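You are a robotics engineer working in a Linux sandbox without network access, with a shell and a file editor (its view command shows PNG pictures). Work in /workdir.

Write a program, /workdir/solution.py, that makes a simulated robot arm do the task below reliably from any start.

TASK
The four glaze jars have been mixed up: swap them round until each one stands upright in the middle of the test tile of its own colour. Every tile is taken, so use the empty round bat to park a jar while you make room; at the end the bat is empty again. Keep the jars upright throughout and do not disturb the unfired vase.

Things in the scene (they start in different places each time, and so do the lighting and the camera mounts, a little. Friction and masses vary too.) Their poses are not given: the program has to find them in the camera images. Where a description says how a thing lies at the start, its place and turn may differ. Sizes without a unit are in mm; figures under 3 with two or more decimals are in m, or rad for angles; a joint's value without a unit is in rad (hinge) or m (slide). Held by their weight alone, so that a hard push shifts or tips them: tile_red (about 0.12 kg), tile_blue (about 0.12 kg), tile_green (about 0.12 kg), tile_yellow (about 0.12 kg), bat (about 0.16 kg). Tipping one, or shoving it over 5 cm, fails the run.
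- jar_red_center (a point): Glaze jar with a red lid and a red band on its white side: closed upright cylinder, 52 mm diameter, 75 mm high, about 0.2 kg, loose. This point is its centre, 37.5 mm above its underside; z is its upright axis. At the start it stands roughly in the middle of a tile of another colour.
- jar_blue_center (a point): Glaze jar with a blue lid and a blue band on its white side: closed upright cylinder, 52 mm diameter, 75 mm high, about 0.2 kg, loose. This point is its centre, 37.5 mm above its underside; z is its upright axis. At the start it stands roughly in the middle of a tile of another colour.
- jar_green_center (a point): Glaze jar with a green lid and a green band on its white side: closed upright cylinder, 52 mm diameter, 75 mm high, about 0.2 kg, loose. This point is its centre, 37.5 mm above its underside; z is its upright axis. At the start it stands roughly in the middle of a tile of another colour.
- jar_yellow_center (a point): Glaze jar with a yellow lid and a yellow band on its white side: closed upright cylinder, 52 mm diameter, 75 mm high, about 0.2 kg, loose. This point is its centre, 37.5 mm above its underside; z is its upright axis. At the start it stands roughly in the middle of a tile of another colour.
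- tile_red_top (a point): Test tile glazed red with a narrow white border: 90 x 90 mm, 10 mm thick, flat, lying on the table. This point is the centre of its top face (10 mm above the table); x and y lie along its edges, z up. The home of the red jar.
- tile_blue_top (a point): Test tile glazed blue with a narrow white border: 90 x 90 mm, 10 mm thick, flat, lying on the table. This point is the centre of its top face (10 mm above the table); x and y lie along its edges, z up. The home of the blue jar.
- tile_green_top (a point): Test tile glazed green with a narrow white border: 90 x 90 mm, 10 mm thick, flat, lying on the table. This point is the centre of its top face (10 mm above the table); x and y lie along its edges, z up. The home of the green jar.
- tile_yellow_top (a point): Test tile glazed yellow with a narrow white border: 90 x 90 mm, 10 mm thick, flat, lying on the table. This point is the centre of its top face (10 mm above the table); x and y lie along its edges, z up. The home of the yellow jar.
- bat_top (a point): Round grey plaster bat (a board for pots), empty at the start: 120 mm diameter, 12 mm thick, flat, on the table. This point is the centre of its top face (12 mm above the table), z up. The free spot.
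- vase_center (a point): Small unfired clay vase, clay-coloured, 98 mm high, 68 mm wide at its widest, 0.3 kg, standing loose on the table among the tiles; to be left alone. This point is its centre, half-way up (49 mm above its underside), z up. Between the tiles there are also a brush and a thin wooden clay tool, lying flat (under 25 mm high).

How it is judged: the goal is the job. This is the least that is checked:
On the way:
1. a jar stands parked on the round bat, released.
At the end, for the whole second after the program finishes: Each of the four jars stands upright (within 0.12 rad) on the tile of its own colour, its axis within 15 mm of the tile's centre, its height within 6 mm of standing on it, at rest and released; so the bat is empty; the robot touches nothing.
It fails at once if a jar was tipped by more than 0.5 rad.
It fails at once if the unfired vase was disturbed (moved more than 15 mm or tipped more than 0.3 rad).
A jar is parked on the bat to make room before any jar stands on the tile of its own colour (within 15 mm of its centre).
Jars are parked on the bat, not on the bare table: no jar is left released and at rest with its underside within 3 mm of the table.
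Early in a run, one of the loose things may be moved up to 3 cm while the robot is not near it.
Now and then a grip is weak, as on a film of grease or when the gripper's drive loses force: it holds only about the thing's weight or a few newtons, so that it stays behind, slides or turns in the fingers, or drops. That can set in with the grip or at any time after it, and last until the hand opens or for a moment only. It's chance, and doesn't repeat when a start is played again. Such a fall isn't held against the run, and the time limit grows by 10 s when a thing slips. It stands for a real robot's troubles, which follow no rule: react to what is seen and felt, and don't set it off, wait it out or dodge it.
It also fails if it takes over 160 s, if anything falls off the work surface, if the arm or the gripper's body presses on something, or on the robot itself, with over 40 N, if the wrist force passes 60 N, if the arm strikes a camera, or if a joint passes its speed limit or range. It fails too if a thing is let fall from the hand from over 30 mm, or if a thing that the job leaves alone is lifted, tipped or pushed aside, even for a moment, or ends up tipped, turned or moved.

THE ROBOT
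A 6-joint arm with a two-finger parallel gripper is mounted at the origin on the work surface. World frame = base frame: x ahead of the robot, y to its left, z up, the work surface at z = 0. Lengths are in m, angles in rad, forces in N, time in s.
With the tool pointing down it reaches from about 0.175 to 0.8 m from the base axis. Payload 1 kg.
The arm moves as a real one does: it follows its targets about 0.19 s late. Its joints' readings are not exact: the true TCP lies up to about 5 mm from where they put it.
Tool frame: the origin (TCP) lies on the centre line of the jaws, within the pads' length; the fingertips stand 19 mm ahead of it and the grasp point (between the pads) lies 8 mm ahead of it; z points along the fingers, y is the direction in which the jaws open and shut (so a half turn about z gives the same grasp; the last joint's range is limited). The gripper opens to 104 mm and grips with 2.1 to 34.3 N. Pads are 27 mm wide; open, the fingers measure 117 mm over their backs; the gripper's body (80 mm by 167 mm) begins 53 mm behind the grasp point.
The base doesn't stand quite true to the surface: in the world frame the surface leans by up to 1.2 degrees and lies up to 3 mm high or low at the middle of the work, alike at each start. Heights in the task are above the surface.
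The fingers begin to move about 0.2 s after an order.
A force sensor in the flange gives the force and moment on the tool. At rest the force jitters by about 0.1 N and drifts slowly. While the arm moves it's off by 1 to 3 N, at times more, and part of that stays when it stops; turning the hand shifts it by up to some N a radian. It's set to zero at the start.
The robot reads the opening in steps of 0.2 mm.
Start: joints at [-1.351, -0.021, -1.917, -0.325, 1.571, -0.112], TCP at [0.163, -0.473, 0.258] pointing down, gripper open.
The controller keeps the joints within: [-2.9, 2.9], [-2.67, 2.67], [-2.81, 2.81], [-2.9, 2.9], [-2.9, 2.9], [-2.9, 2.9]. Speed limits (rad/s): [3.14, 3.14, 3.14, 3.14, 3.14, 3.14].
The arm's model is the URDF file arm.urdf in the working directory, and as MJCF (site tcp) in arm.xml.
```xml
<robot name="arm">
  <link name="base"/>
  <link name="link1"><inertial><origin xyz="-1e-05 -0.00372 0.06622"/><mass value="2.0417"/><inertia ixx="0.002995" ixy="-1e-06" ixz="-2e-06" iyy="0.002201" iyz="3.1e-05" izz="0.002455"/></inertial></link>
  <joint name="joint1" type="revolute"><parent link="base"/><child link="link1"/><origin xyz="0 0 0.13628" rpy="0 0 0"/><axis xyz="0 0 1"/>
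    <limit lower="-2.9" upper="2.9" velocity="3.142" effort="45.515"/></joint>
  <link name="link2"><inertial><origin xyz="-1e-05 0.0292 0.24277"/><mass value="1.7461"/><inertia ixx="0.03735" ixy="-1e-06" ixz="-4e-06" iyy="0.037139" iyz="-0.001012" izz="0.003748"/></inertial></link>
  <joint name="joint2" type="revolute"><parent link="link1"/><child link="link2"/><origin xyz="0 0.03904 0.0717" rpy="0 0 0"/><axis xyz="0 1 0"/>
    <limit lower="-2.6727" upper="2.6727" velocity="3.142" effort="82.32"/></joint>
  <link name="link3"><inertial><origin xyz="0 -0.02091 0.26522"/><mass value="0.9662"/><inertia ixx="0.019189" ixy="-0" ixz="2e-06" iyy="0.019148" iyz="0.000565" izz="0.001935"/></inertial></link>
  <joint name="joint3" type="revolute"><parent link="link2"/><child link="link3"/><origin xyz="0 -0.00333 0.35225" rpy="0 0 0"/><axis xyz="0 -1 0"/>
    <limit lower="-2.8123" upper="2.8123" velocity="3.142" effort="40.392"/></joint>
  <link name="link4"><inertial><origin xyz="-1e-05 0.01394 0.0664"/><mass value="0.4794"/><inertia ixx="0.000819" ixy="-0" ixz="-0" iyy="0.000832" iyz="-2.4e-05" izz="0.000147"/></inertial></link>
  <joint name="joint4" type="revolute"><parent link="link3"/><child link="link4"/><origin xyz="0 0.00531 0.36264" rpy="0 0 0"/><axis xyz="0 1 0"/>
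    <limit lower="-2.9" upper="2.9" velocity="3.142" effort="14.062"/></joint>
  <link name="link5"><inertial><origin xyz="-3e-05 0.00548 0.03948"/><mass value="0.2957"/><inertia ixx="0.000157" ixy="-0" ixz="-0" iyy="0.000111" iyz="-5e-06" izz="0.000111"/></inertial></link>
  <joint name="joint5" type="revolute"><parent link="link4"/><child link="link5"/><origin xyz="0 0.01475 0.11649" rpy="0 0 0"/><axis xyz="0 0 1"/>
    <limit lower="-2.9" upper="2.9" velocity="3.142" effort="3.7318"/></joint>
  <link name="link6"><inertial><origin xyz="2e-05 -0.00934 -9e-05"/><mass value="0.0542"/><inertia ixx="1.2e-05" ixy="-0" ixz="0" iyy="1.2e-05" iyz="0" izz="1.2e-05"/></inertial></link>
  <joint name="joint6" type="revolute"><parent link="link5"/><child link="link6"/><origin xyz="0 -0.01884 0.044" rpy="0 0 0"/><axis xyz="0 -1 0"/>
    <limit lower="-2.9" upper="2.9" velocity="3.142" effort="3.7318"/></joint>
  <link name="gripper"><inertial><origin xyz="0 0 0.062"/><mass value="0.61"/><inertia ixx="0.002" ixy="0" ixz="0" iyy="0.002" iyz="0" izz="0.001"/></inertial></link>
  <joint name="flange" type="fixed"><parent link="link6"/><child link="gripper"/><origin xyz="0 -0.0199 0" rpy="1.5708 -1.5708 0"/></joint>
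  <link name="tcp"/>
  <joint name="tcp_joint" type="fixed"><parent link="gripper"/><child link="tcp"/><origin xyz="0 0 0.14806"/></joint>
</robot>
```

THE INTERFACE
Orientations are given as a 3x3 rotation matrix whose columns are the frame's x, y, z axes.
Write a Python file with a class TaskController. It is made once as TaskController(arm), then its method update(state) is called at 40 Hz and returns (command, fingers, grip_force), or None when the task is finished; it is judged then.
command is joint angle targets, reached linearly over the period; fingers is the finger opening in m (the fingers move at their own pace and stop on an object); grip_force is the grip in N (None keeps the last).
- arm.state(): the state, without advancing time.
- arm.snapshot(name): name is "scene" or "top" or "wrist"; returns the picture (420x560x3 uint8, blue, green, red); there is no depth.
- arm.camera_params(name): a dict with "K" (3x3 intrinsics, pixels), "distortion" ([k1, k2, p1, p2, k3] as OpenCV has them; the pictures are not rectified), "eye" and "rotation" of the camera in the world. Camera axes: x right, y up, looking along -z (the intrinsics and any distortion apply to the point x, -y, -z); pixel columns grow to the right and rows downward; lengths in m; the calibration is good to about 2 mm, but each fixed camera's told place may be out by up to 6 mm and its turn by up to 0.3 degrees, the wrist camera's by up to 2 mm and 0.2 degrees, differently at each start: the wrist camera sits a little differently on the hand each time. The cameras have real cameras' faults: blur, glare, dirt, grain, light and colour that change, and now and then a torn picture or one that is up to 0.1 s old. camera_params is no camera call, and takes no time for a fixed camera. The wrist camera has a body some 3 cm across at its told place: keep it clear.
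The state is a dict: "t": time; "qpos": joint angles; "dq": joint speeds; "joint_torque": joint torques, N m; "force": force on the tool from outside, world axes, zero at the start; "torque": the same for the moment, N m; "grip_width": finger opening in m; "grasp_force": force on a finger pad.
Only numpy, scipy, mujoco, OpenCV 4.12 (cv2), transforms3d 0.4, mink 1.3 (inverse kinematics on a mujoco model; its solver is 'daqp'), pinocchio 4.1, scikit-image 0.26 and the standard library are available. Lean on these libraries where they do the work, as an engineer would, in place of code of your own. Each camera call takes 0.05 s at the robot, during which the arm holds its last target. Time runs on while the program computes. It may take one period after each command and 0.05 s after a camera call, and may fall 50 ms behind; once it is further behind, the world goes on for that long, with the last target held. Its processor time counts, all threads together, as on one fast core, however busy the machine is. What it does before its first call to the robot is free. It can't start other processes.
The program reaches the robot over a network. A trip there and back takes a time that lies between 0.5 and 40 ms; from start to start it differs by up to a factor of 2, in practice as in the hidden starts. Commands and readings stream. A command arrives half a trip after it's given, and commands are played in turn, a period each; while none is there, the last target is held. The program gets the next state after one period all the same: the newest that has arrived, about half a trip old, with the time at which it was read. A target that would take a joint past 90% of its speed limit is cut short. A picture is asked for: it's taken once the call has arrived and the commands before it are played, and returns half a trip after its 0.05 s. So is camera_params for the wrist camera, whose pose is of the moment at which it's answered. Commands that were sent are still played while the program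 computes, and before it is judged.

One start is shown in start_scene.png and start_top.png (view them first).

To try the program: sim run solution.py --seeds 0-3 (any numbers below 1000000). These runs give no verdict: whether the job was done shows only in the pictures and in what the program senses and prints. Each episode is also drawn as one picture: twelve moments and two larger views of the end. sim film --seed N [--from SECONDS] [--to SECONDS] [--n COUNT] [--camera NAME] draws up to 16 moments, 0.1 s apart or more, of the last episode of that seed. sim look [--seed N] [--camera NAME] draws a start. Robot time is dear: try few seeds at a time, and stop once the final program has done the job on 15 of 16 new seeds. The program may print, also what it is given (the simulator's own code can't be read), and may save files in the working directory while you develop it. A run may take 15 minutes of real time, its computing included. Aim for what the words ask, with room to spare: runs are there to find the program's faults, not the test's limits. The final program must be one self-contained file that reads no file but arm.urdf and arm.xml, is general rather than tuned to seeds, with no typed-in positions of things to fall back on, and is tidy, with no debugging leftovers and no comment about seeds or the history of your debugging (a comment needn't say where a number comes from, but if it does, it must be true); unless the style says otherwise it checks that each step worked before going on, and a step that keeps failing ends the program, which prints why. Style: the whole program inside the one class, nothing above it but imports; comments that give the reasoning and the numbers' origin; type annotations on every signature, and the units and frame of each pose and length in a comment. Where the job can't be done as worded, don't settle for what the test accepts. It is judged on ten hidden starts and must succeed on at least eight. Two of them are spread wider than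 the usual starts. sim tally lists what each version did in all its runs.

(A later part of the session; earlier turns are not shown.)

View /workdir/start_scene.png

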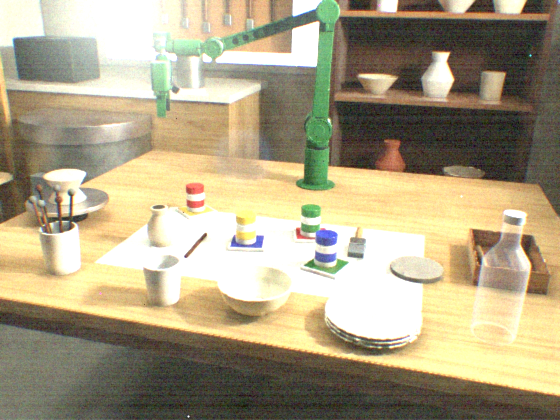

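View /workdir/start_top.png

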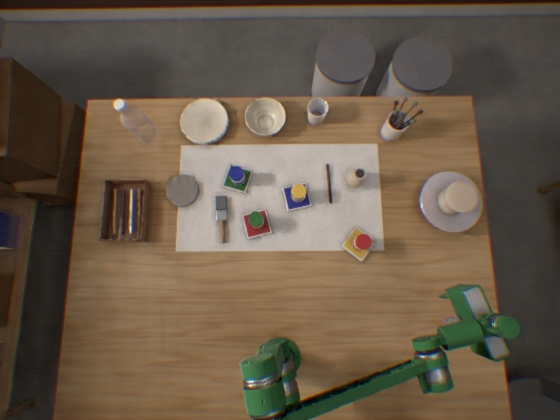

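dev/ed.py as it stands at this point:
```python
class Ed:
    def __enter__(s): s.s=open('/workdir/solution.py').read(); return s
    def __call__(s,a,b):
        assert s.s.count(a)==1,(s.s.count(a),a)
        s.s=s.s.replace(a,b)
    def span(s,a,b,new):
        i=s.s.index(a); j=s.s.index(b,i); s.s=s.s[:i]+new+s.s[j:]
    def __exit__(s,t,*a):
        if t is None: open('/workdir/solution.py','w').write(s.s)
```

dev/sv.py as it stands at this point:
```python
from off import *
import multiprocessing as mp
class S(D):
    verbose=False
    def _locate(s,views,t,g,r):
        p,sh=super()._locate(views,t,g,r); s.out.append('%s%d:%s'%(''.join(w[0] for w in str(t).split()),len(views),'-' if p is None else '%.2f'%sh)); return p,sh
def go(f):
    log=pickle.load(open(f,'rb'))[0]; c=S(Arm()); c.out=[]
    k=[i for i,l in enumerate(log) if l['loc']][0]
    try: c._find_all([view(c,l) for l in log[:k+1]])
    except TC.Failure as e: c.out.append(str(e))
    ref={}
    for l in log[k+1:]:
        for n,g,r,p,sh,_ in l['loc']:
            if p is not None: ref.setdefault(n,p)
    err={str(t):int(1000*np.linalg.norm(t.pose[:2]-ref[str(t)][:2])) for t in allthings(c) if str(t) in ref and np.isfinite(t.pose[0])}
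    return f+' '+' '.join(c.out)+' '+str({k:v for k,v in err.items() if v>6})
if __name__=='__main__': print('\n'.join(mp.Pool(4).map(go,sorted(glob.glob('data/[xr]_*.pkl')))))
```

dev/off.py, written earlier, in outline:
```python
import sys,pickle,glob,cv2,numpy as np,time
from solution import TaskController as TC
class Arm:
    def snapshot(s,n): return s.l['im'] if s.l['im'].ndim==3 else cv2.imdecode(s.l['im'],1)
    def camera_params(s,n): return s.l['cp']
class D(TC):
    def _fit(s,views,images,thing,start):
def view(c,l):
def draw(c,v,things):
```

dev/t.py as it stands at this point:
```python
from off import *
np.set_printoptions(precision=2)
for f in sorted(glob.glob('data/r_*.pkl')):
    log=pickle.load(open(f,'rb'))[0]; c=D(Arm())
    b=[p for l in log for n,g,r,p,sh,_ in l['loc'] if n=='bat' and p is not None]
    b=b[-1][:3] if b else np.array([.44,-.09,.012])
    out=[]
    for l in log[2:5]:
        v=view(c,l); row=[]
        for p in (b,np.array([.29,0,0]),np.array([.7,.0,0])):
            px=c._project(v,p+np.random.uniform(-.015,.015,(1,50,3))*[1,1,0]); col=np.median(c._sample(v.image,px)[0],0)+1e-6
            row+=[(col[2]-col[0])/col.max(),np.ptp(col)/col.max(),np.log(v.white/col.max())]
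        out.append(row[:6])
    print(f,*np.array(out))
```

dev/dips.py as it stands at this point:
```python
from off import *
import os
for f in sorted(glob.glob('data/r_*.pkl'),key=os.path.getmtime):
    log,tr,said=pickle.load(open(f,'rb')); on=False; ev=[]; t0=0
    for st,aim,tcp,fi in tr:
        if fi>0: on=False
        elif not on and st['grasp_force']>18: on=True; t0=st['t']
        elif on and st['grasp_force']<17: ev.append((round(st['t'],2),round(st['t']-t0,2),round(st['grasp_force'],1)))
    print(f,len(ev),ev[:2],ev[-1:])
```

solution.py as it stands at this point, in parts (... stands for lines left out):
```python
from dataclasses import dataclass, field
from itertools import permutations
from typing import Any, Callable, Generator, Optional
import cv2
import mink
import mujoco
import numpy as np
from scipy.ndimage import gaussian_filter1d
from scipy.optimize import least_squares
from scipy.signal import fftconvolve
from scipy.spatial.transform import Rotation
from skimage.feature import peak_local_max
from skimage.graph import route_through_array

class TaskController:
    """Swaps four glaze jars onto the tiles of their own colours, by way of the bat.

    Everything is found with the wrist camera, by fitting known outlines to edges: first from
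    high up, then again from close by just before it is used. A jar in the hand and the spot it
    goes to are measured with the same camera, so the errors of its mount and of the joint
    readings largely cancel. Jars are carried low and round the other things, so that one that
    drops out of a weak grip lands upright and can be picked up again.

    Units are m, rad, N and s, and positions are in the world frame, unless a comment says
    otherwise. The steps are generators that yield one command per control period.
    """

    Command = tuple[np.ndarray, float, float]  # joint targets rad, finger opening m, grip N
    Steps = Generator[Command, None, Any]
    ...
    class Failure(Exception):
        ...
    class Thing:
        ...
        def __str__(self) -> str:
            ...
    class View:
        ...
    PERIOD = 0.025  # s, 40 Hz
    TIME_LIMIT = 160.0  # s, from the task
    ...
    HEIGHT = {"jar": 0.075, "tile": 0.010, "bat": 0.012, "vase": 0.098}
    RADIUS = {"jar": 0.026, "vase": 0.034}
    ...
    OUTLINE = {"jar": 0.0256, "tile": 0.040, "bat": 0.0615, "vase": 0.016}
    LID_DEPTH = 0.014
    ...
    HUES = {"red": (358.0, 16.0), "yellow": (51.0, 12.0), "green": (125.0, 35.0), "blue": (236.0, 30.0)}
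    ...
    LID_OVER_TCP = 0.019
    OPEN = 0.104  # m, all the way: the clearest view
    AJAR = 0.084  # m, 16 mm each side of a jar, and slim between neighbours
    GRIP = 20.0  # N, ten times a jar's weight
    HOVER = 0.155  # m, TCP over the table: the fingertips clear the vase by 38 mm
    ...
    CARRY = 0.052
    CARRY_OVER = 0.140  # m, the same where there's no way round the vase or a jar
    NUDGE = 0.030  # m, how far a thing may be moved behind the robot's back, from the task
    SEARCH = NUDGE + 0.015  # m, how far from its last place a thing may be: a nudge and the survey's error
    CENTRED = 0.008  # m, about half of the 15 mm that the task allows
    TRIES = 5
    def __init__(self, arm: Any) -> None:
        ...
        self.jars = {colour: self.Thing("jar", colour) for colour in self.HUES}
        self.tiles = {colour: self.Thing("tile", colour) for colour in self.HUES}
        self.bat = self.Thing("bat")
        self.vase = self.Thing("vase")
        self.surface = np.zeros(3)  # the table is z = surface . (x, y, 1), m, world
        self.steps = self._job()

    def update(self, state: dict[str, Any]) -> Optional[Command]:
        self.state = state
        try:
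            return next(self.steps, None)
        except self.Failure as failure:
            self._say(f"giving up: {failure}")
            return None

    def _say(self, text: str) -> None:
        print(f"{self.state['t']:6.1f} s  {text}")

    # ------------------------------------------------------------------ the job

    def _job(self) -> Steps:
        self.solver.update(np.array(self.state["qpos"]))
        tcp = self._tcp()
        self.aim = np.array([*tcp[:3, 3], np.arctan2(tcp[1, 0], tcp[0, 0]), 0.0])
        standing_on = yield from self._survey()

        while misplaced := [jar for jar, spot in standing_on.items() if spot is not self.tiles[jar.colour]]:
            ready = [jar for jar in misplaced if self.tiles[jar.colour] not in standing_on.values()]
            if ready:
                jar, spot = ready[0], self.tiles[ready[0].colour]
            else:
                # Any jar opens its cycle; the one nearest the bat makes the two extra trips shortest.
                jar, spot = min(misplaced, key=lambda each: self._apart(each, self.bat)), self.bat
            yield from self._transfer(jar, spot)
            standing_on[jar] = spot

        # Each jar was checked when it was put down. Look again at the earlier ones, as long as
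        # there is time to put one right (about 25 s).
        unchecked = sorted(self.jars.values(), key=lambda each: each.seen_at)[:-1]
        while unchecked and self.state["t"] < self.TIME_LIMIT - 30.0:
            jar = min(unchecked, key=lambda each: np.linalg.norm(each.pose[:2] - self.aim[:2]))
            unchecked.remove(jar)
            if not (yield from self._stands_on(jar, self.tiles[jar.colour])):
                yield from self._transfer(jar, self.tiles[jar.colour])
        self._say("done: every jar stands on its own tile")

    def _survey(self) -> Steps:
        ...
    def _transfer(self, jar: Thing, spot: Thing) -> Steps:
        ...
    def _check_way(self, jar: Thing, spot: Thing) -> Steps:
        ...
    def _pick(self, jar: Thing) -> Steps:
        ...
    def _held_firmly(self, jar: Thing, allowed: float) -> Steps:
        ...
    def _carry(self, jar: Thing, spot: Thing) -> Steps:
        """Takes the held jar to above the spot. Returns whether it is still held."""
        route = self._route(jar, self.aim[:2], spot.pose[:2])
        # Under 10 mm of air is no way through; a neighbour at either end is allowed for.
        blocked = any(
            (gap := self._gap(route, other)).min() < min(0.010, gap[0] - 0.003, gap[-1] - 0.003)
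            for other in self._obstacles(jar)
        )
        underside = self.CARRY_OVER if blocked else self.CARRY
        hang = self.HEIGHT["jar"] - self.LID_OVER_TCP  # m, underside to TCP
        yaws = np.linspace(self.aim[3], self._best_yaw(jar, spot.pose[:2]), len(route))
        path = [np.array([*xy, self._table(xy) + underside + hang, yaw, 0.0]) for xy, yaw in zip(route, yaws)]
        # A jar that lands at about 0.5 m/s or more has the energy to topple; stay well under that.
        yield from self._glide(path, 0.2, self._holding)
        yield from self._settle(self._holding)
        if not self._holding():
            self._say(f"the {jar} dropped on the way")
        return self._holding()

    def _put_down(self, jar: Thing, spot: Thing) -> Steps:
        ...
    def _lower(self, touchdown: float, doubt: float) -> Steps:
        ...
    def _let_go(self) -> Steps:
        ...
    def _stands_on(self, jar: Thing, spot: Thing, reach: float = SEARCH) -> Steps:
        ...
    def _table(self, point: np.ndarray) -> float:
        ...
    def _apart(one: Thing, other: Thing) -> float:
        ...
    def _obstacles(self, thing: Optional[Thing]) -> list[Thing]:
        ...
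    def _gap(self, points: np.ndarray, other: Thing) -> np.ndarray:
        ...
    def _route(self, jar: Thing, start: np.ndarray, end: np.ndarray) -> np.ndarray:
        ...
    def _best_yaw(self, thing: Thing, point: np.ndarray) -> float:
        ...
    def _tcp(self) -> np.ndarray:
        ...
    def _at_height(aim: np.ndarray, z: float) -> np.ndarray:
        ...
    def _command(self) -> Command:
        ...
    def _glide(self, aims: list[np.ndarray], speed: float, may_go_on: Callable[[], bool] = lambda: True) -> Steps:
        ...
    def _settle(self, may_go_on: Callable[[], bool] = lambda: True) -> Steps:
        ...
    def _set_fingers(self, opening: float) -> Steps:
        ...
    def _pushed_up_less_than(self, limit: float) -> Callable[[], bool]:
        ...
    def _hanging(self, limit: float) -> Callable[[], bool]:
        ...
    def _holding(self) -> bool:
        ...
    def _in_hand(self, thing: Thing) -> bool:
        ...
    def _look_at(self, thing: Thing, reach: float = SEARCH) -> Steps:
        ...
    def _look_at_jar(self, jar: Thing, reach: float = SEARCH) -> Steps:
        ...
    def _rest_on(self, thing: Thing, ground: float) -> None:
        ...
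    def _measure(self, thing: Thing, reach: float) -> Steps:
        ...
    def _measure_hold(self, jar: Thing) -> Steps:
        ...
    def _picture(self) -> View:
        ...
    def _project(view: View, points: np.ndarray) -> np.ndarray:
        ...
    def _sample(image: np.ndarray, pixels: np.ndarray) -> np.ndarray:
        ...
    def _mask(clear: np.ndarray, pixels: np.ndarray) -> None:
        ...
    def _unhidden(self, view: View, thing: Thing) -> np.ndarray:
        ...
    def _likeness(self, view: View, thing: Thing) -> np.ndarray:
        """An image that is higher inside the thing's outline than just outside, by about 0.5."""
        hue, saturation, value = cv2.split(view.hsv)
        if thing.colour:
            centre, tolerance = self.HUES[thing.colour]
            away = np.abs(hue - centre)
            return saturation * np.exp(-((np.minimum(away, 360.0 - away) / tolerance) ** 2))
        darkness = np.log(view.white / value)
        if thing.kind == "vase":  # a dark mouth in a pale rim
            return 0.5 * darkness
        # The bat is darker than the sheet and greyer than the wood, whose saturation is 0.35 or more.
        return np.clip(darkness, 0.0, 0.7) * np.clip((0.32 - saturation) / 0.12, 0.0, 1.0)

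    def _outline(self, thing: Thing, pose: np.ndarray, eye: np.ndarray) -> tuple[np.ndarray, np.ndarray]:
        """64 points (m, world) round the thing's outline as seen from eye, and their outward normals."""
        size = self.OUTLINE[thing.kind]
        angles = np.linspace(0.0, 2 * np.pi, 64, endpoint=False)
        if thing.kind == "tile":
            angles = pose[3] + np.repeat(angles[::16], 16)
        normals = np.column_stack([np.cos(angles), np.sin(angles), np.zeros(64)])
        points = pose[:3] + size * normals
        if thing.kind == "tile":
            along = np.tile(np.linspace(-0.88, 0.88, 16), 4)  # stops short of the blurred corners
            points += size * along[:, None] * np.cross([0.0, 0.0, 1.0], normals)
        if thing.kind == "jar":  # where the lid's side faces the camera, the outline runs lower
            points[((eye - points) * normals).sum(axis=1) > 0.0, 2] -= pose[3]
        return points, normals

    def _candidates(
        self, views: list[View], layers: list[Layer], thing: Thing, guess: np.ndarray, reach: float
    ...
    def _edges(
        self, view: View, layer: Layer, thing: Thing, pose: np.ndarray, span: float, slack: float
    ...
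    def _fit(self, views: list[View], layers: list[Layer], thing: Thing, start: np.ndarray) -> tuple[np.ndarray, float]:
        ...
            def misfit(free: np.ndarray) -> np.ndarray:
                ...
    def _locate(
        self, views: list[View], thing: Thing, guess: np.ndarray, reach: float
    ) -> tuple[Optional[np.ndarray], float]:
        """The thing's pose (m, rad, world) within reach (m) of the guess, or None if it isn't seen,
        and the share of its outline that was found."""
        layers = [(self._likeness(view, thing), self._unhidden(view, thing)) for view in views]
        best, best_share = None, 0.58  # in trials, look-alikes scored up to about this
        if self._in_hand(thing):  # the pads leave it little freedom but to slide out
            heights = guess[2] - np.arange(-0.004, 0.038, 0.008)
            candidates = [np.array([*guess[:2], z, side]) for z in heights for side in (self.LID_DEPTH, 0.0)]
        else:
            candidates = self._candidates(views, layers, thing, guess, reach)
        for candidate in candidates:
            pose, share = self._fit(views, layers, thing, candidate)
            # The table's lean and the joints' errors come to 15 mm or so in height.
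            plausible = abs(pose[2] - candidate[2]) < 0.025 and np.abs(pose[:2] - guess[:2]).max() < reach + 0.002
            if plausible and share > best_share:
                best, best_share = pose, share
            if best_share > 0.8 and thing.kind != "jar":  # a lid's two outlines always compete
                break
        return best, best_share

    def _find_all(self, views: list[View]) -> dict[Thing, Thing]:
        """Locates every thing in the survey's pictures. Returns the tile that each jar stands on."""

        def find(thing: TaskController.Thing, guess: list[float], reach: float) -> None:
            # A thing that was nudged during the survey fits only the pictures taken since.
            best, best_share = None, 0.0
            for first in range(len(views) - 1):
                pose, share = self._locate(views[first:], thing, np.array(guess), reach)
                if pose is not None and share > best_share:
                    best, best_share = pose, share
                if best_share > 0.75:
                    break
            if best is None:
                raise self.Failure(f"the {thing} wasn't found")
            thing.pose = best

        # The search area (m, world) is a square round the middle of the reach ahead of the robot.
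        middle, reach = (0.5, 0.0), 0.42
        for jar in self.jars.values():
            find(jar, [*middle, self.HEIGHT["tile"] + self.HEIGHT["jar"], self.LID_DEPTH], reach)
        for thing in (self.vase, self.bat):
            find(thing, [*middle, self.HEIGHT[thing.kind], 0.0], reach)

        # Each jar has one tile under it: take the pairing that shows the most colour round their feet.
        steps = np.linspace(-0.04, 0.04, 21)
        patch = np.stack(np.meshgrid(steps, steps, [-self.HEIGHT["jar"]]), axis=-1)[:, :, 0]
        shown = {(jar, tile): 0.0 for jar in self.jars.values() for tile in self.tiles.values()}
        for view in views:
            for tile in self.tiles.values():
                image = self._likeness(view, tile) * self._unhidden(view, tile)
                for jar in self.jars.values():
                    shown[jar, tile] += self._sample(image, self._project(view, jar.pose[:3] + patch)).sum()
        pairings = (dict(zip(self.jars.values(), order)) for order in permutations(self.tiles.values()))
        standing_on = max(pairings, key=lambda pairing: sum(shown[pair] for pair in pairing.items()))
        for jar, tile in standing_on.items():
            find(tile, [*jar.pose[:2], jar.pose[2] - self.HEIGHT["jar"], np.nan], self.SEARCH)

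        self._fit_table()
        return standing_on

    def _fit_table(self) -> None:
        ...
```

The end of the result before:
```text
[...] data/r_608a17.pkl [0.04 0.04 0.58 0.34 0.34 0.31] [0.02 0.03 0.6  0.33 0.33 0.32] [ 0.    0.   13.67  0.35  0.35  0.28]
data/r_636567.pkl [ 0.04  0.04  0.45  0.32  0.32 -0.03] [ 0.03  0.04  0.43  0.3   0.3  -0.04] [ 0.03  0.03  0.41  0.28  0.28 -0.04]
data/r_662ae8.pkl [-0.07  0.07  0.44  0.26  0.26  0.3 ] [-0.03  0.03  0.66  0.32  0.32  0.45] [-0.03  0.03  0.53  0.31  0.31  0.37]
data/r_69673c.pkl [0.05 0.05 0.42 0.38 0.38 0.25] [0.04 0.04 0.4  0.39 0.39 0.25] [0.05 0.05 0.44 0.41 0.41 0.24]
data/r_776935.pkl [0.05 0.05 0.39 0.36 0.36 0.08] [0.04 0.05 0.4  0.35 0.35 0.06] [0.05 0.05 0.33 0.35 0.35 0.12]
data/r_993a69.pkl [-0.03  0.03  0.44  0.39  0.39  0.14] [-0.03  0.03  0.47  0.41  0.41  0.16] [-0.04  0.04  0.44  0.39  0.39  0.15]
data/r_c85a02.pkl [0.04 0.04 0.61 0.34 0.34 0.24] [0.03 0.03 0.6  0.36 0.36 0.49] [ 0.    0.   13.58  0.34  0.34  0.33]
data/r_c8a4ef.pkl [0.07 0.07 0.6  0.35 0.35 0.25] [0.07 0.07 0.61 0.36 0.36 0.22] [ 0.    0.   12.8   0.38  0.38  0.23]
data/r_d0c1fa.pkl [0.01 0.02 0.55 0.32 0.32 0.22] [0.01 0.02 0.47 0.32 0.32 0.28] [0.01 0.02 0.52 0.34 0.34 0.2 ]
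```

```bash
cd /workdir/dev;  python3 - <<'E'
from ed import Ed
with Ed() as r:
    r.span("        # The bat is darker than the sheet","    def _outline",'''        # The bat is darker than the sheet and greyer than the wood: in pictures its saturation was
        # under 0.1 and the wood's over 0.25.
        return np.clip(darkness, 0.0, 0.7) * np.clip((0.22 - saturation) / 0.1, 0.0, 1.0)

''')
E
cd ..; python3 dev/sv.py; python3 dev/ev.py | grep -E "miss|nan"
cat > dev/stress.py <<'E'
from sv import *
def spoil(im,rng,P):
    x=(im if im.ndim==3 else cv2.imdecode(im,1)).astype('f4')/255
    x=x*P['gain']*P['cast']; Y,X=np.mgrid[:420,:560]
    for cx,cy,r,a in P['sm']:
        w=a*np.exp(-((X-cx)**2+(Y-cy)**2)/(2*r*r))[...,None]; x=x*(1-w)+w*x.mean()*1.3
    x=cv2.GaussianBlur(x,(0,0),P['blur'])+rng.normal(0,.012,x.shape)
    return np.clip(x*255,0,255).astype('u1')
def go2(a):
    f,seed=a; rng=np.random.default_rng(seed); log=pickle.load(open(f,'rb'))[0][:5]
    c0=S(Arm()); c0.out=[]; c0._find_all([view(c0,l) for l in log])
    P=dict(gain=rng.uniform(.6,1.4),cast=rng.uniform(.9,1.1,3),blur=rng.uniform(.3,1.),sm=[(rng.uniform(0,560),rng.uniform(0,300),rng.uniform(20,60),rng.uniform(.3,.7)) for _ in range(2)])
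    c=S(Arm()); c.out=[]
    try: c._find_all([view(c,dict(l,im=spoil(l['im'],rng,P))) for l in log])
    except TC.Failure as e: return f'{f} {seed} {e} gain {P["gain"]:.2f} {c.out[-4:]}'
    bad=[(str(a),int(1000*c._apart(a,b))) for a,b in zip(allthings(c),allthings(c0)) if c._apart(a,b)>.015]
    return f'{f} {seed} {bad}' if bad else 'ok'
if __name__=='__main__':
    fs=sorted(glob.glob('data/r_*.pkl')); R=mp.Pool(4).map(go2,[(f,i*10+k) for i,f in enumerate(fs) for k in range(4)])
    print(R.count('ok'),len(R)); print('\n'.join(r for r in R if r!='ok'))
E
python3 dev/stress.py
```

```text
data/r_0f5d50.pkl rj5:0.83 yj5:0.82 gj5:0.80 bj5:0.83 v5:0.90 b5:0.72 b4:0.82 gt5:0.85 bt5:0.90 rt5:0.86 yt5:0.86 {}
data/r_25777d.pkl rj5:0.84 yj5:0.66 yj4:0.69 yj3:0.71 yj2:0.80 gj5:0.88 bj5:0.89 v5:0.87 b5:0.71 b4:0.75 yt5:0.87 rt5:0.86 bt5:0.90 gt5:0.85 {}
data/r_3659b0.pkl rj5:0.85 yj5:0.85 gj5:0.68 gj4:0.78 bj5:0.86 v5:0.85 b5:0.66 b4:0.77 gt5:0.88 bt5:0.84 rt5:0.76 yt5:0.86 {}
data/r_5718c1.pkl rj5:0.84 yj5:0.77 gj5:0.80 bj5:0.80 v5:0.88 b5:0.64 b4:0.75 gt5:0.86 rt5:0.81 bt5:0.84 yt5:0.87 {}
data/r_60231c.pkl rj5:0.84 yj5:0.81 gj5:0.77 bj5:0.92 v5:0.92 b5:0.69 b4:0.71 b3:0.81 yt5:0.88 rt5:0.86 bt5:0.86 gt5:0.89 {}
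data/r_608a17.pkl rj5:0.87 yj5:0.76 gj5:0.78 bj5:0.85 v5:0.91 b5:- b4:0.65 b3:0.88 gt5:0.90 bt5:0.86 rt5:0.86 yt5:0.84 {}
data/r_636567.pkl rj5:0.83 yj5:0.84 gj5:0.81 bj5:0.84 v5:0.80 b5:0.75 gt5:0.84 bt5:0.87 rt5:0.88 yt5:0.86 {}
data/r_662ae8.pkl rj5:0.89 yj5:0.75 gj5:0.86 bj5:0.84 v5:0.81 b5:0.60 b4:- b3:0.65 b2:0.90 gt5:0.81 bt5:0.87 rt5:0.90 yt5:0.84 {}
data/r_69673c.pkl rj5:0.85 yj5:0.81 gj5:0.87 bj5:0.89 v5:0.91 b5:0.76 yt5:0.88 bt5:0.86 rt5:0.91 gt5:0.89 {}
data/r_776935.pkl rj5:0.83 yj5:0.86 gj5:0.75 bj5:0.83 v5:0.82 b5:0.65 b4:0.67 b3:0.82 yt5:0.87 bt5:0.86 rt5:0.85 gt5:0.83 {}
data/r_993a69.pkl rj5:0.83 yj5:0.89 gj5:0.79 bj5:0.87 v5:0.86 b5:0.65 b4:0.64 b3:0.75 yt5:0.85 bt5:0.91 rt5:0.86 gt5:0.88 {'yellow jar': 9}
data/r_c85a02.pkl rj5:0.85 yj5:0.76 gj5:0.82 bj5:0.82 v5:0.86 b5:0.74 b4:0.88 gt5:0.85 bt5:0.85 rt5:0.89 yt5:0.87 {}
data/r_c8a4ef.pkl rj5:0.88 yj5:0.86 gj5:0.82 bj5:0.82 v5:0.88 b5:0.60 b4:0.65 b3:0.87 yt5:0.85 rt5:0.91 bt5:0.85 gt5:0.86 {'bat': 12}
data/r_d0c1fa.pkl rj5:0.83 yj5:0.79 gj5:0.85 bj5:0.87 v5:0.86 b5:0.60 b4:0.65 b3:0.75 b2:0.78 yt5:0.84 rt5:0.86 bt5:0.88 gt5:0.84 {}
data/x_229176.pkl rj3:0.99 yj3:0.81 gj3:0.76 bj3:0.83 v3:0.88 b3:0.69 b2:0.58 yt3:0.88 bt3:0.83 rt3:0.91 gt3:0.87 {'bat': 7}
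data/x_4a5134.pkl rj3:0.81 yj3:0.79 gj3:0.88 bj3:0.83 v3:0.83 b3:0.73 b2:0.89 gt3:0.82 rt3:0.85 bt3:0.88 yt3:0.82 {'green jar': 10}
bat 27 miss 0 share [0.7  0.7  0.81] dt 0.029 z [-10.1  -9.8   0.8   4.    5.8]
bat_held 49 miss 1 share [0.63 0.69 0.86] dt 0.024 z [-10.4  -9.9   0.3  15.8  16.1]
jar 424 miss 24 share [0.68 0.8  0.9 ] dt 0.04 z [-3.9 -2.6 -0.2  1.2  2. ]
jar_held 375 miss 13 share [0.59 0.68 0.85] dt 0.163 z [-7.2 -3.9  0.3 12.4 54.3]
tile 292 miss 0 share [0.99 0.99 1.  ] dt 0.026
tile_held 110 miss 0 share [0.99 1.   1.  ] dt 0.026
r_0f5d50 30 green jar jar_held 0.58 [nan nan nan]
r_0f5d50 31 green jar jar_held 0.58 [nan nan nan]
r_0f5d50 32 green jar jar_held 0.58 [nan nan nan]
r_0f5d50 69 yellow jar jar 0.58 [nan nan nan]
r_0f5d50 70 yellow jar jar 0.58 [nan nan nan]
r_0f5d50 71 yellow jar jar 0.58 [nan nan nan]
r_0f5d50 72 yellow jar jar 0.58 [nan nan nan]
r_0f5d50 73 yellow jar jar 0.58 [nan nan nan]
r_0f5d50 74 yellow jar jar 0.58 [nan nan nan]
r_0f5d50 75 yellow jar jar 0.58 [nan nan nan]
r_0f5d50 76 yellow jar jar 0.58 [nan nan nan]
r_0f5d50 77 yellow jar jar 0.58 [nan nan nan]
r_0f5d50 78 yellow jar jar 0.58 [nan nan nan]
r_0f5d50 79 yellow jar jar 0.58 [nan nan nan]
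r_0f5d50 80 yellow jar jar 0.58 [nan nan nan]
r_c85a02 15 bat bat_held 0.58 [nan nan nan]
r_d0c1fa 29 yellow jar jar_held 0.58 [nan nan nan]
r_d0c1fa 30 yellow jar jar_held 0.58 [nan nan nan]
r_d0c1fa 31 yellow jar jar_held 0.58 [nan nan nan]
r_d0c1fa 32 yellow jar jar_held 0.58 [nan nan nan]
r_d0c1fa 35 yellow jar jar 0.58 [nan nan nan]
r_d0c1fa 36 yellow jar jar 0.58 [nan nan nan]
r_d0c1fa 37 yellow jar jar 0.58 [nan nan nan]
r_d0c1fa 38 yellow jar jar 0.58 [nan nan nan]
r_d0c1fa 39 yellow jar jar 0.58 [nan nan nan]
r_d0c1fa 40 yellow jar jar 0.58 [nan nan nan]
r_d0c1fa 41 yellow jar jar 0.58 [nan nan nan]
r_d0c1fa 42 yellow jar jar 0.58 [nan nan nan]
r_d0c1fa 43 yellow jar jar 0.58 [nan nan nan]
r_d0c1fa 44 yellow jar jar 0.58 [nan nan nan]
r_d0c1fa 45 yellow jar jar 0.58 [nan nan nan]
r_d0c1fa 46 yellow jar jar 0.58 [nan nan nan]
x_4a5134 20 green jar jar_held 0.58 [nan nan nan]
x_4a5134 22 green jar jar_held 0.58 [nan nan nan]
x_4a5134 23 green jar jar_held 0.58 [nan nan nan]
x_4a5134 24 green jar jar_held 0.58 [nan nan nan]
x_4a5134 25 green jar jar_held 0.58 [nan nan nan]
x_4a5134 26 green jar jar_held 0.58 [nan nan nan]
56 56
```

```bash
cd /workdir/dev;  python3 - <<'E'
from ed import Ed
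with Ed() as r:
    r("(0.5, 0.0), 0.42","(0.5, 0.0), 0.47")
    r("# in trials, look-alikes scored up to about this","# in trial pictures, true outlines nearly always scored higher")
    r("A jar that lands at about 0.5 m/s or more has the energy to topple; stay well under that.","At 0.5 m/s sideways a jar that lands has the energy to topple from that alone; stay well under it.")
    r("""so that one that
    drops out of a weak grip lands upright and can be picked up again.""","""so that one that
    slides out of a weak grip falls as little as possible. If it stays upright it is picked up
    again; if it topples, the program says so and ends.""")
    r("""    def _job(self) -> Steps:
""","""    def _job(self) -> Steps:
        \"\"\"Sends home any jar whose tile is free, and parks one on the bat when none is.\"\"\"
""")
    r("""Optional[Command]:
""","""Optional[Command]:
        \"\"\"The next command, or None once the job is done or given up.\"\"\"
""")
E
cd ..; cat > dev/t.py <<'E'
from off import *
H={}
for f in sorted(glob.glob('data/r_*.pkl')):
    log=pickle.load(open(f,'rb'))[0]; c=D(Arm()); v=view(c,log[2])
    for n,g,r,p,sh,_ in log[4]['loc']+[('wood jar',0,0,np.array([.29,0,0]),0,0)]:
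        if p is not None and 'jar' in n:
            x,y=c._project(v,p[:3]).astype(int)
            if 0<x<560 and 0<y<420: H.setdefault(n,[]).append((v.hsv[y,x,0]+60)%360-60)
for k in H: print(k,np.percentile(H[k],[0,50,100]))
E
python3 dev/t.py; python3 dev/stress.py; sed -n 275,520p solution.py; awk 'length>120' solution.py
```

```text
red jar [-6.0955 -1.8254  0.6636]
yellow jar [44.3707 46.4861 49.2515]
green jar [115.8676 125.1383 134.2146]
blue jar [234.2136 235.9621 239.7689]
wood jar [26.7125 31.525  40.4924]
56 56

        return True

    def _lower(self, touchdown: float, doubt: float) -> Steps:
        """Lowers the held jar until it is felt to stand. It should do so with the TCP at
        z = touchdown (m, world), and may do so as much as doubt (m) earlier."""
        approach = self._at_height(self.aim, min(touchdown + doubt, self.aim[2]))
        # 8 N stands out from the sensor's error in motion.
        in_air = self._hanging(8.0)
        if (yield from self._glide([approach], 0.07, in_air)) and (yield from self._settle(in_air)):
            # The sensor's offset changes with every move, so take it anew and then creep. At 3 N
            # the support has taken the jar's 2 N of weight. A weak grip may never pass on that
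            # much, so the creep ends 12 mm past the expected height in any case.
            in_air = self._hanging(3.0)
            if (yield from self._glide([self._at_height(approach, touchdown - 0.012)], 0.014, in_air)):
                yield from self._settle(in_air)
        # The targets run ahead of the arm: take back what it hasn't yet moved, so it doesn't press on.
        self.aim[2] = self._tcp()[2, 3]

    def _let_go(self) -> Steps:
        """Opens the hand and withdraws it straight up."""
        yield from self._set_fingers(self.AJAR)
        yield from self._glide([self._at_height(self.aim, max(self.aim[2], self._table(self.aim) + self.HOVER))], 0.2)

    def _stands_on(self, jar: Thing, spot: Thing, reach: float = SEARCH) -> Steps:
        """Returns whether the jar, sought within reach (m), is seen to stand in the middle of the spot."""
        yield from self._look_at_jar(jar, reach)
        off = self._apart(jar, spot)
        self._say(f"the {jar} stands {1000 * off:.1f} mm from the middle of the {spot}")
        # The bat is wide and only a parking place: 20 mm off leaves the jar well inside its rim.
        return off < (self.CENTRED if spot.kind == "tile" else 0.020)

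    # ------------------------------------------------------------------ keeping clear

    def _table(self, point: np.ndarray) -> float:
        """The table's z (m, world) under a point (m, world)."""
        return float(self.surface @ [point[0], point[1], 1.0])

    @staticmethod
    def _apart(one: Thing, other: Thing) -> float:
        """Level distance between two things' centres, m."""
        return float(np.linalg.norm(one.pose[:2] - other.pose[:2]))

    def _obstacles(self, thing: Optional[Thing]) -> list[Thing]:
        """The tall things whose places are known, other than the given one."""
        tall = (self.vase, *self.jars.values())
        return [other for other in tall if other is not thing and np.isfinite(other.pose[0])]

    def _gap(self, points: np.ndarray, other: Thing) -> np.ndarray:
        """The air (m) between a tall thing and a jar at each of the points (x, y in m, world)."""
        return np.linalg.norm(points - other.pose[:2], axis=-1) - self.RADIUS[other.kind] - self.RADIUS["jar"]

    def _route(self, jar: Thing, start: np.ndarray, end: np.ndarray) -> np.ndarray:
        """A smooth way for the jar round the tall things; all points are x, y in m, world."""
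        cell = 0.005  # m
        spots = np.array([start, end] + [thing.pose[:2] for thing in (self.bat, *self.tiles.values())])
        # Clutter stands beyond and beside the work, so only the robot's side is open for detours.
        low = spots.min(axis=0) - [0.12, 0.02]
        high = spots.max(axis=0) + 0.02
        grid = np.stack(np.meshgrid(*map(np.arange, low, high, (cell, cell)), indexing="ij"), axis=-1)
        cost = 1.0 + 100.0 * (np.linalg.norm(grid, axis=-1) < 0.29)  # nearer in, the elbow meets its limit
        for other in self._obstacles(jar):
            # Steep enough to keep more than a nudge away wherever there is room for that.
            cost += 200.0 * np.exp(-self._gap(grid, other) / 0.010)
        for other in (self.bat, *self.tiles.values()):
            # A jar that drops on the edge of a tile or the bat may topple: rather pass beside them.
            if min(np.linalg.norm(other.pose[:2] - point) for point in (start, end)) > 0.04:
                cost += np.linalg.norm(grid - other.pose[:2], axis=-1) < 0.085
        first, last = (np.round((point - low) / cell).astype(int) for point in (start, end))
        cells, _ = route_through_array(cost, first, last)
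        route = np.vstack([start, low + cell * np.array(cells)[1:-1], end])
        # Mirroring the route about its ends keeps them in place under the smoothing.
        padded = np.pad(route, ((16, 16), (0, 0)), mode="reflect", reflect_type="odd")
        return gaussian_filter1d(padded, 4.0, axis=0)[16:-16]

    def _best_yaw(self, thing: Thing, point: np.ndarray) -> float:
        """The hand's yaw (rad) that keeps it clearest of the neighbours of a point (x, y in m, world)."""
        turns = np.linspace(-1.6, 1.6, 33)
        yaws = np.arctan2(point[1], point[0]) + turns
        jaws = np.column_stack([np.sin(yaws), -np.cos(yaws)])
        cost = 0.025 * turns**2  # unturned, the hand has its narrow side to the clutter beyond the work
        for other in self._obstacles(thing):
            to_other = other.pose[:2] - point
            along = np.clip(jaws @ to_other, -0.06, 0.06)  # m, half the length of the open fingers
            gap = np.linalg.norm(to_other - along[:, None] * jaws, axis=1) - self.RADIUS[other.kind]
            cost += np.exp(-gap / 0.015)
        return float(yaws[np.argmin(cost)])

    # ------------------------------------------------------------------ moving

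    def _tcp(self) -> np.ndarray:
        """The TCP's pose by the joint readings: 4x4, m, world."""
        self.gauge.update(np.array(self.state["qpos"]))
        return self.gauge.get_transform_frame_to_world("tcp", "site").as_matrix()

    @staticmethod
    def _at_height(aim: np.ndarray, z: float) -> np.ndarray:
        """The same aim at another z (m, world)."""
        return np.array([aim[0], aim[1], z, aim[3], aim[4]])

    def _command(self) -> Command:
        """The joint targets for the present aim, with the fingers' orders."""
        rotation = Rotation.from_euler("ZYX", [self.aim[3], -self.aim[4], np.pi]).as_matrix()
        self.tcp_task.set_target(mink.SE3.from_rotation_and_translation(mink.SO3.from_matrix(rotation), self.aim[:3]))
        for _ in range(2):  # the aim moves little in a period, so two Newton steps converge
            velocity = mink.solve_ik(self.solver, [self.tcp_task], self.PERIOD, "daqp", damping=1e-5)
            self.solver.integrate_inplace(velocity, self.PERIOD)
        return self.solver.q.copy(), self.fingers, self.GRIP

    def _glide(self, aims: list[np.ndarray], speed: float, may_go_on: Callable[[], bool] = lambda: True) -> Steps:
        """Moves through the aims at up to speed (m/s). Returns False if it was stopped on the way."""
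        path = np.vstack([self.aim, *aims])
        legs = np.diff(path, axis=0)
        turn_rate = 1.3  # rad/s, well under the joints' limit even with the base turning too
        times = np.maximum(np.linalg.norm(legs[:, :3], axis=1) / speed, np.abs(legs[:, 3:]).max(axis=1) / turn_rate)
        clock = np.concatenate([[0.0], np.cumsum(times + 1e-9)])
        # Even progress, smoothed over a ramp long enough for accelerations of about 1 m/s^2.
        cruise = np.ones(int(np.ceil(clock[-1] / self.PERIOD)))
        ramp = np.hanning(int(min(2.0 * speed, 0.7) / self.PERIOD) + 4)[1:-1]
        progress = np.cumsum(np.convolve(cruise, ramp))
        for moment in progress * clock[-1] / progress[-1]:
            if not may_go_on():
                return False
            self.aim = np.array([np.interp(moment, clock, column) for column in path.T])
            yield self._command()
        return True

    def _settle(self, may_go_on: Callable[[], bool] = lambda: True) -> Steps:
        """Waits for the arm to come to rest. Returns False if the wait was cut short."""
        still = 0
        for tick in range(40):
            if not may_go_on():
                return False
            yield self._command()
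            still = still + 1 if np.abs(self.state["dq"]).max() < 0.015 else 0
            # The arm runs 0.19 s (8 periods) late, and a picture may be 0.1 s (4 periods) old.
            if tick >= 8 and still >= 4:
                break
        return True

    def _set_fingers(self, opening: float) -> Steps:
        """Orders an opening (m) and waits until the fingers have stopped, there or on a jar."""
        self.fingers = opening
        widths = []
        for _ in range(80):
            yield self._command()
            widths.append(self.state["grip_width"])
            # They start 0.2 s late, and are read in steps of 0.2 mm.
            if len(widths) > 16 and np.ptp(widths[-5:]) < 0.0005:
                break
        if opening > 0.0 and widths[-1] < opening - 0.010:
            raise self.Failure("the fingers don't open")

    def _pushed_up_less_than(self, limit: float) -> Callable[[], bool]:
        """A test of whether the upward force on the hand has grown by less than limit (N) since now."""
        before = self.state["force"][2]
        return lambda: self.state["force"][2] - before < limit

    def _hanging(self, limit: float) -> Callable[[], bool]:
        """A test of whether a jar is still held and is pushed up by less than limit (N) more than now."""
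        free = self._pushed_up_less_than(limit)
        return lambda: self._holding() and free()

    def _holding(self) -> bool:
        """Whether the closed fingers stand a jar's width apart, to within 6 mm."""
        return abs(self.state["grip_width"] - 2 * self.RADIUS["jar"]) < 0.006

    def _in_hand(self, thing: Thing) -> bool:
        """Whether the thing is a jar and one is held; no other jar is looked for then."""
        return thing.kind == "jar" and self._holding()

    # ------------------------------------------------------------------ looking

    def _look_at(self, thing: Thing, reach: float = SEARCH) -> Steps:
        """Hovers over a thing and measures it, searching within reach (m) of its last place."""
        # Back, left, up (m, along the hand's heading): other viewpoints get round dirt and glare.
        for attempt, (back, left, up) in enumerate(((0, 0, 0), (0.04, 0.05, 0.04), (0.02, -0.05, 0.10))):
            yaw = self._best_yaw(thing, thing.pose[:2])
            shift = Rotation.from_euler("z", yaw).apply([-back, left, self._table(thing.pose) + self.HOVER + up])
            aim = np.array([*(thing.pose[:2] + shift[:2]), shift[2], yaw, 0.0])
            if np.linalg.norm(aim[:3] - self.aim[:3]) > 0.015:
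                self.fingers = self.OPEN
                yield from self._glide([aim], speed=0.4)
            yield from self._settle()
            if (yield from self._measure(thing, reach + 0.02 * attempt)):
                return
            self._say(f"no clear sight of the {thing} from here")
        raise self.Failure(f"the {thing} isn't to be seen standing upright near where it was")

    def _look_at_jar(self, jar: Thing, reach: float = SEARCH) -> Steps:
        """Measures a standing jar and what it stands on, searching within reach (m)."""
        yield from self._look_at(jar, reach)
        under = min((self.bat, *self.tiles.values()), key=lambda spot: self._apart(jar, spot))
        if under.kind == "tile" and self._apart(jar, under) < self.OUTLINE["tile"] + self.NUDGE:
            yield from self._measure(under, self.SEARCH)
        on_it = self._apart(jar, under) < self.OUTLINE[under.kind] + 0.005
        self._rest_on(jar, under.pose[2] if on_it else self._table(jar.pose))

    def _rest_on(self, thing: Thing, ground: float) -> None:
        """Slides a thing just measured along the line of sight until it stands at z = ground (m, world).

        Gloss and shadows can change an outline's size, which spoils its distance but not its
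        direction. Only the tiles' crisp squares give heights to a millimetre or so.
        """
        eye = np.array(self.arm.camera_params("wrist")["eye"])
        scale = (eye[2] - ground - self.HEIGHT[thing.kind]) / (eye[2] - thing.pose[2])
        thing.pose[:3] = eye + scale * (thing.pose[:3] - eye)

    def _measure(self, thing: Thing, reach: float) -> Steps:
        """Updates the thing's pose once two pictures agree on it. Returns whether they did."""
        poses: list[np.ndarray] = []
        for _ in range(4):
            view = self._picture()
            pose, _ = self._locate([view], thing, thing.pose, reach)
            yield self._command()
            if pose is None:
                continue
            # A torn or stale picture is a one-off, so it doesn't agree with the next.
            # Distance is the less sure part: 3 mm is allowed sideways and 9 mm in height.
            if agreeing := [other for other in poses if np.linalg.norm((other - pose)[:3] / [1, 1, 3]) < 0.003]:
                thing.pose = (agreeing[-1] + pose) / 2
                thing.seen_at = self.state["t"]
                if thing.kind == "tile":
                    self._fit_table()
                elif thing.kind != "jar":
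                    self._rest_on(thing, self._table(thing.pose))
                return True
            poses.append(pose)
        return False

    def _measure_hold(self, jar: Thing) -> Steps:
        """Returns the held jar's top relative to the TCP (m, world axes), or None if it isn't seen."""
        tcp = self._tcp()[:3, 3]
        jar.pose[:3] = tcp + [0.0, 0.0, self.LID_OVER_TCP]
        if self._holding() and (yield from self._measure(jar, 0.006)):
            return jar.pose[:3] - tcp
        self._say(f"no clear sight of the {jar} in the hand")
        return None

    def _picture(self) -> View:
        """Takes a wrist picture; the arm must be at rest."""
        raw = self.arm.snapshot("wrist")
        camera = self.arm.camera_params("wrist")
        intrinsics, eye = np.array(camera["K"]), np.array(camera["eye"])
        image = cv2.undistort(raw, intrinsics, np.array(camera["distortion"])).astype(np.float32) / 255.0
        image = cv2.GaussianBlur(image, (0, 0), 0.7) + 0.015  # the offset keeps black free of colour
        to_camera = np.diag([1.0, -1.0, -1.0]) @ np.array(camera["rotation"]).T
```

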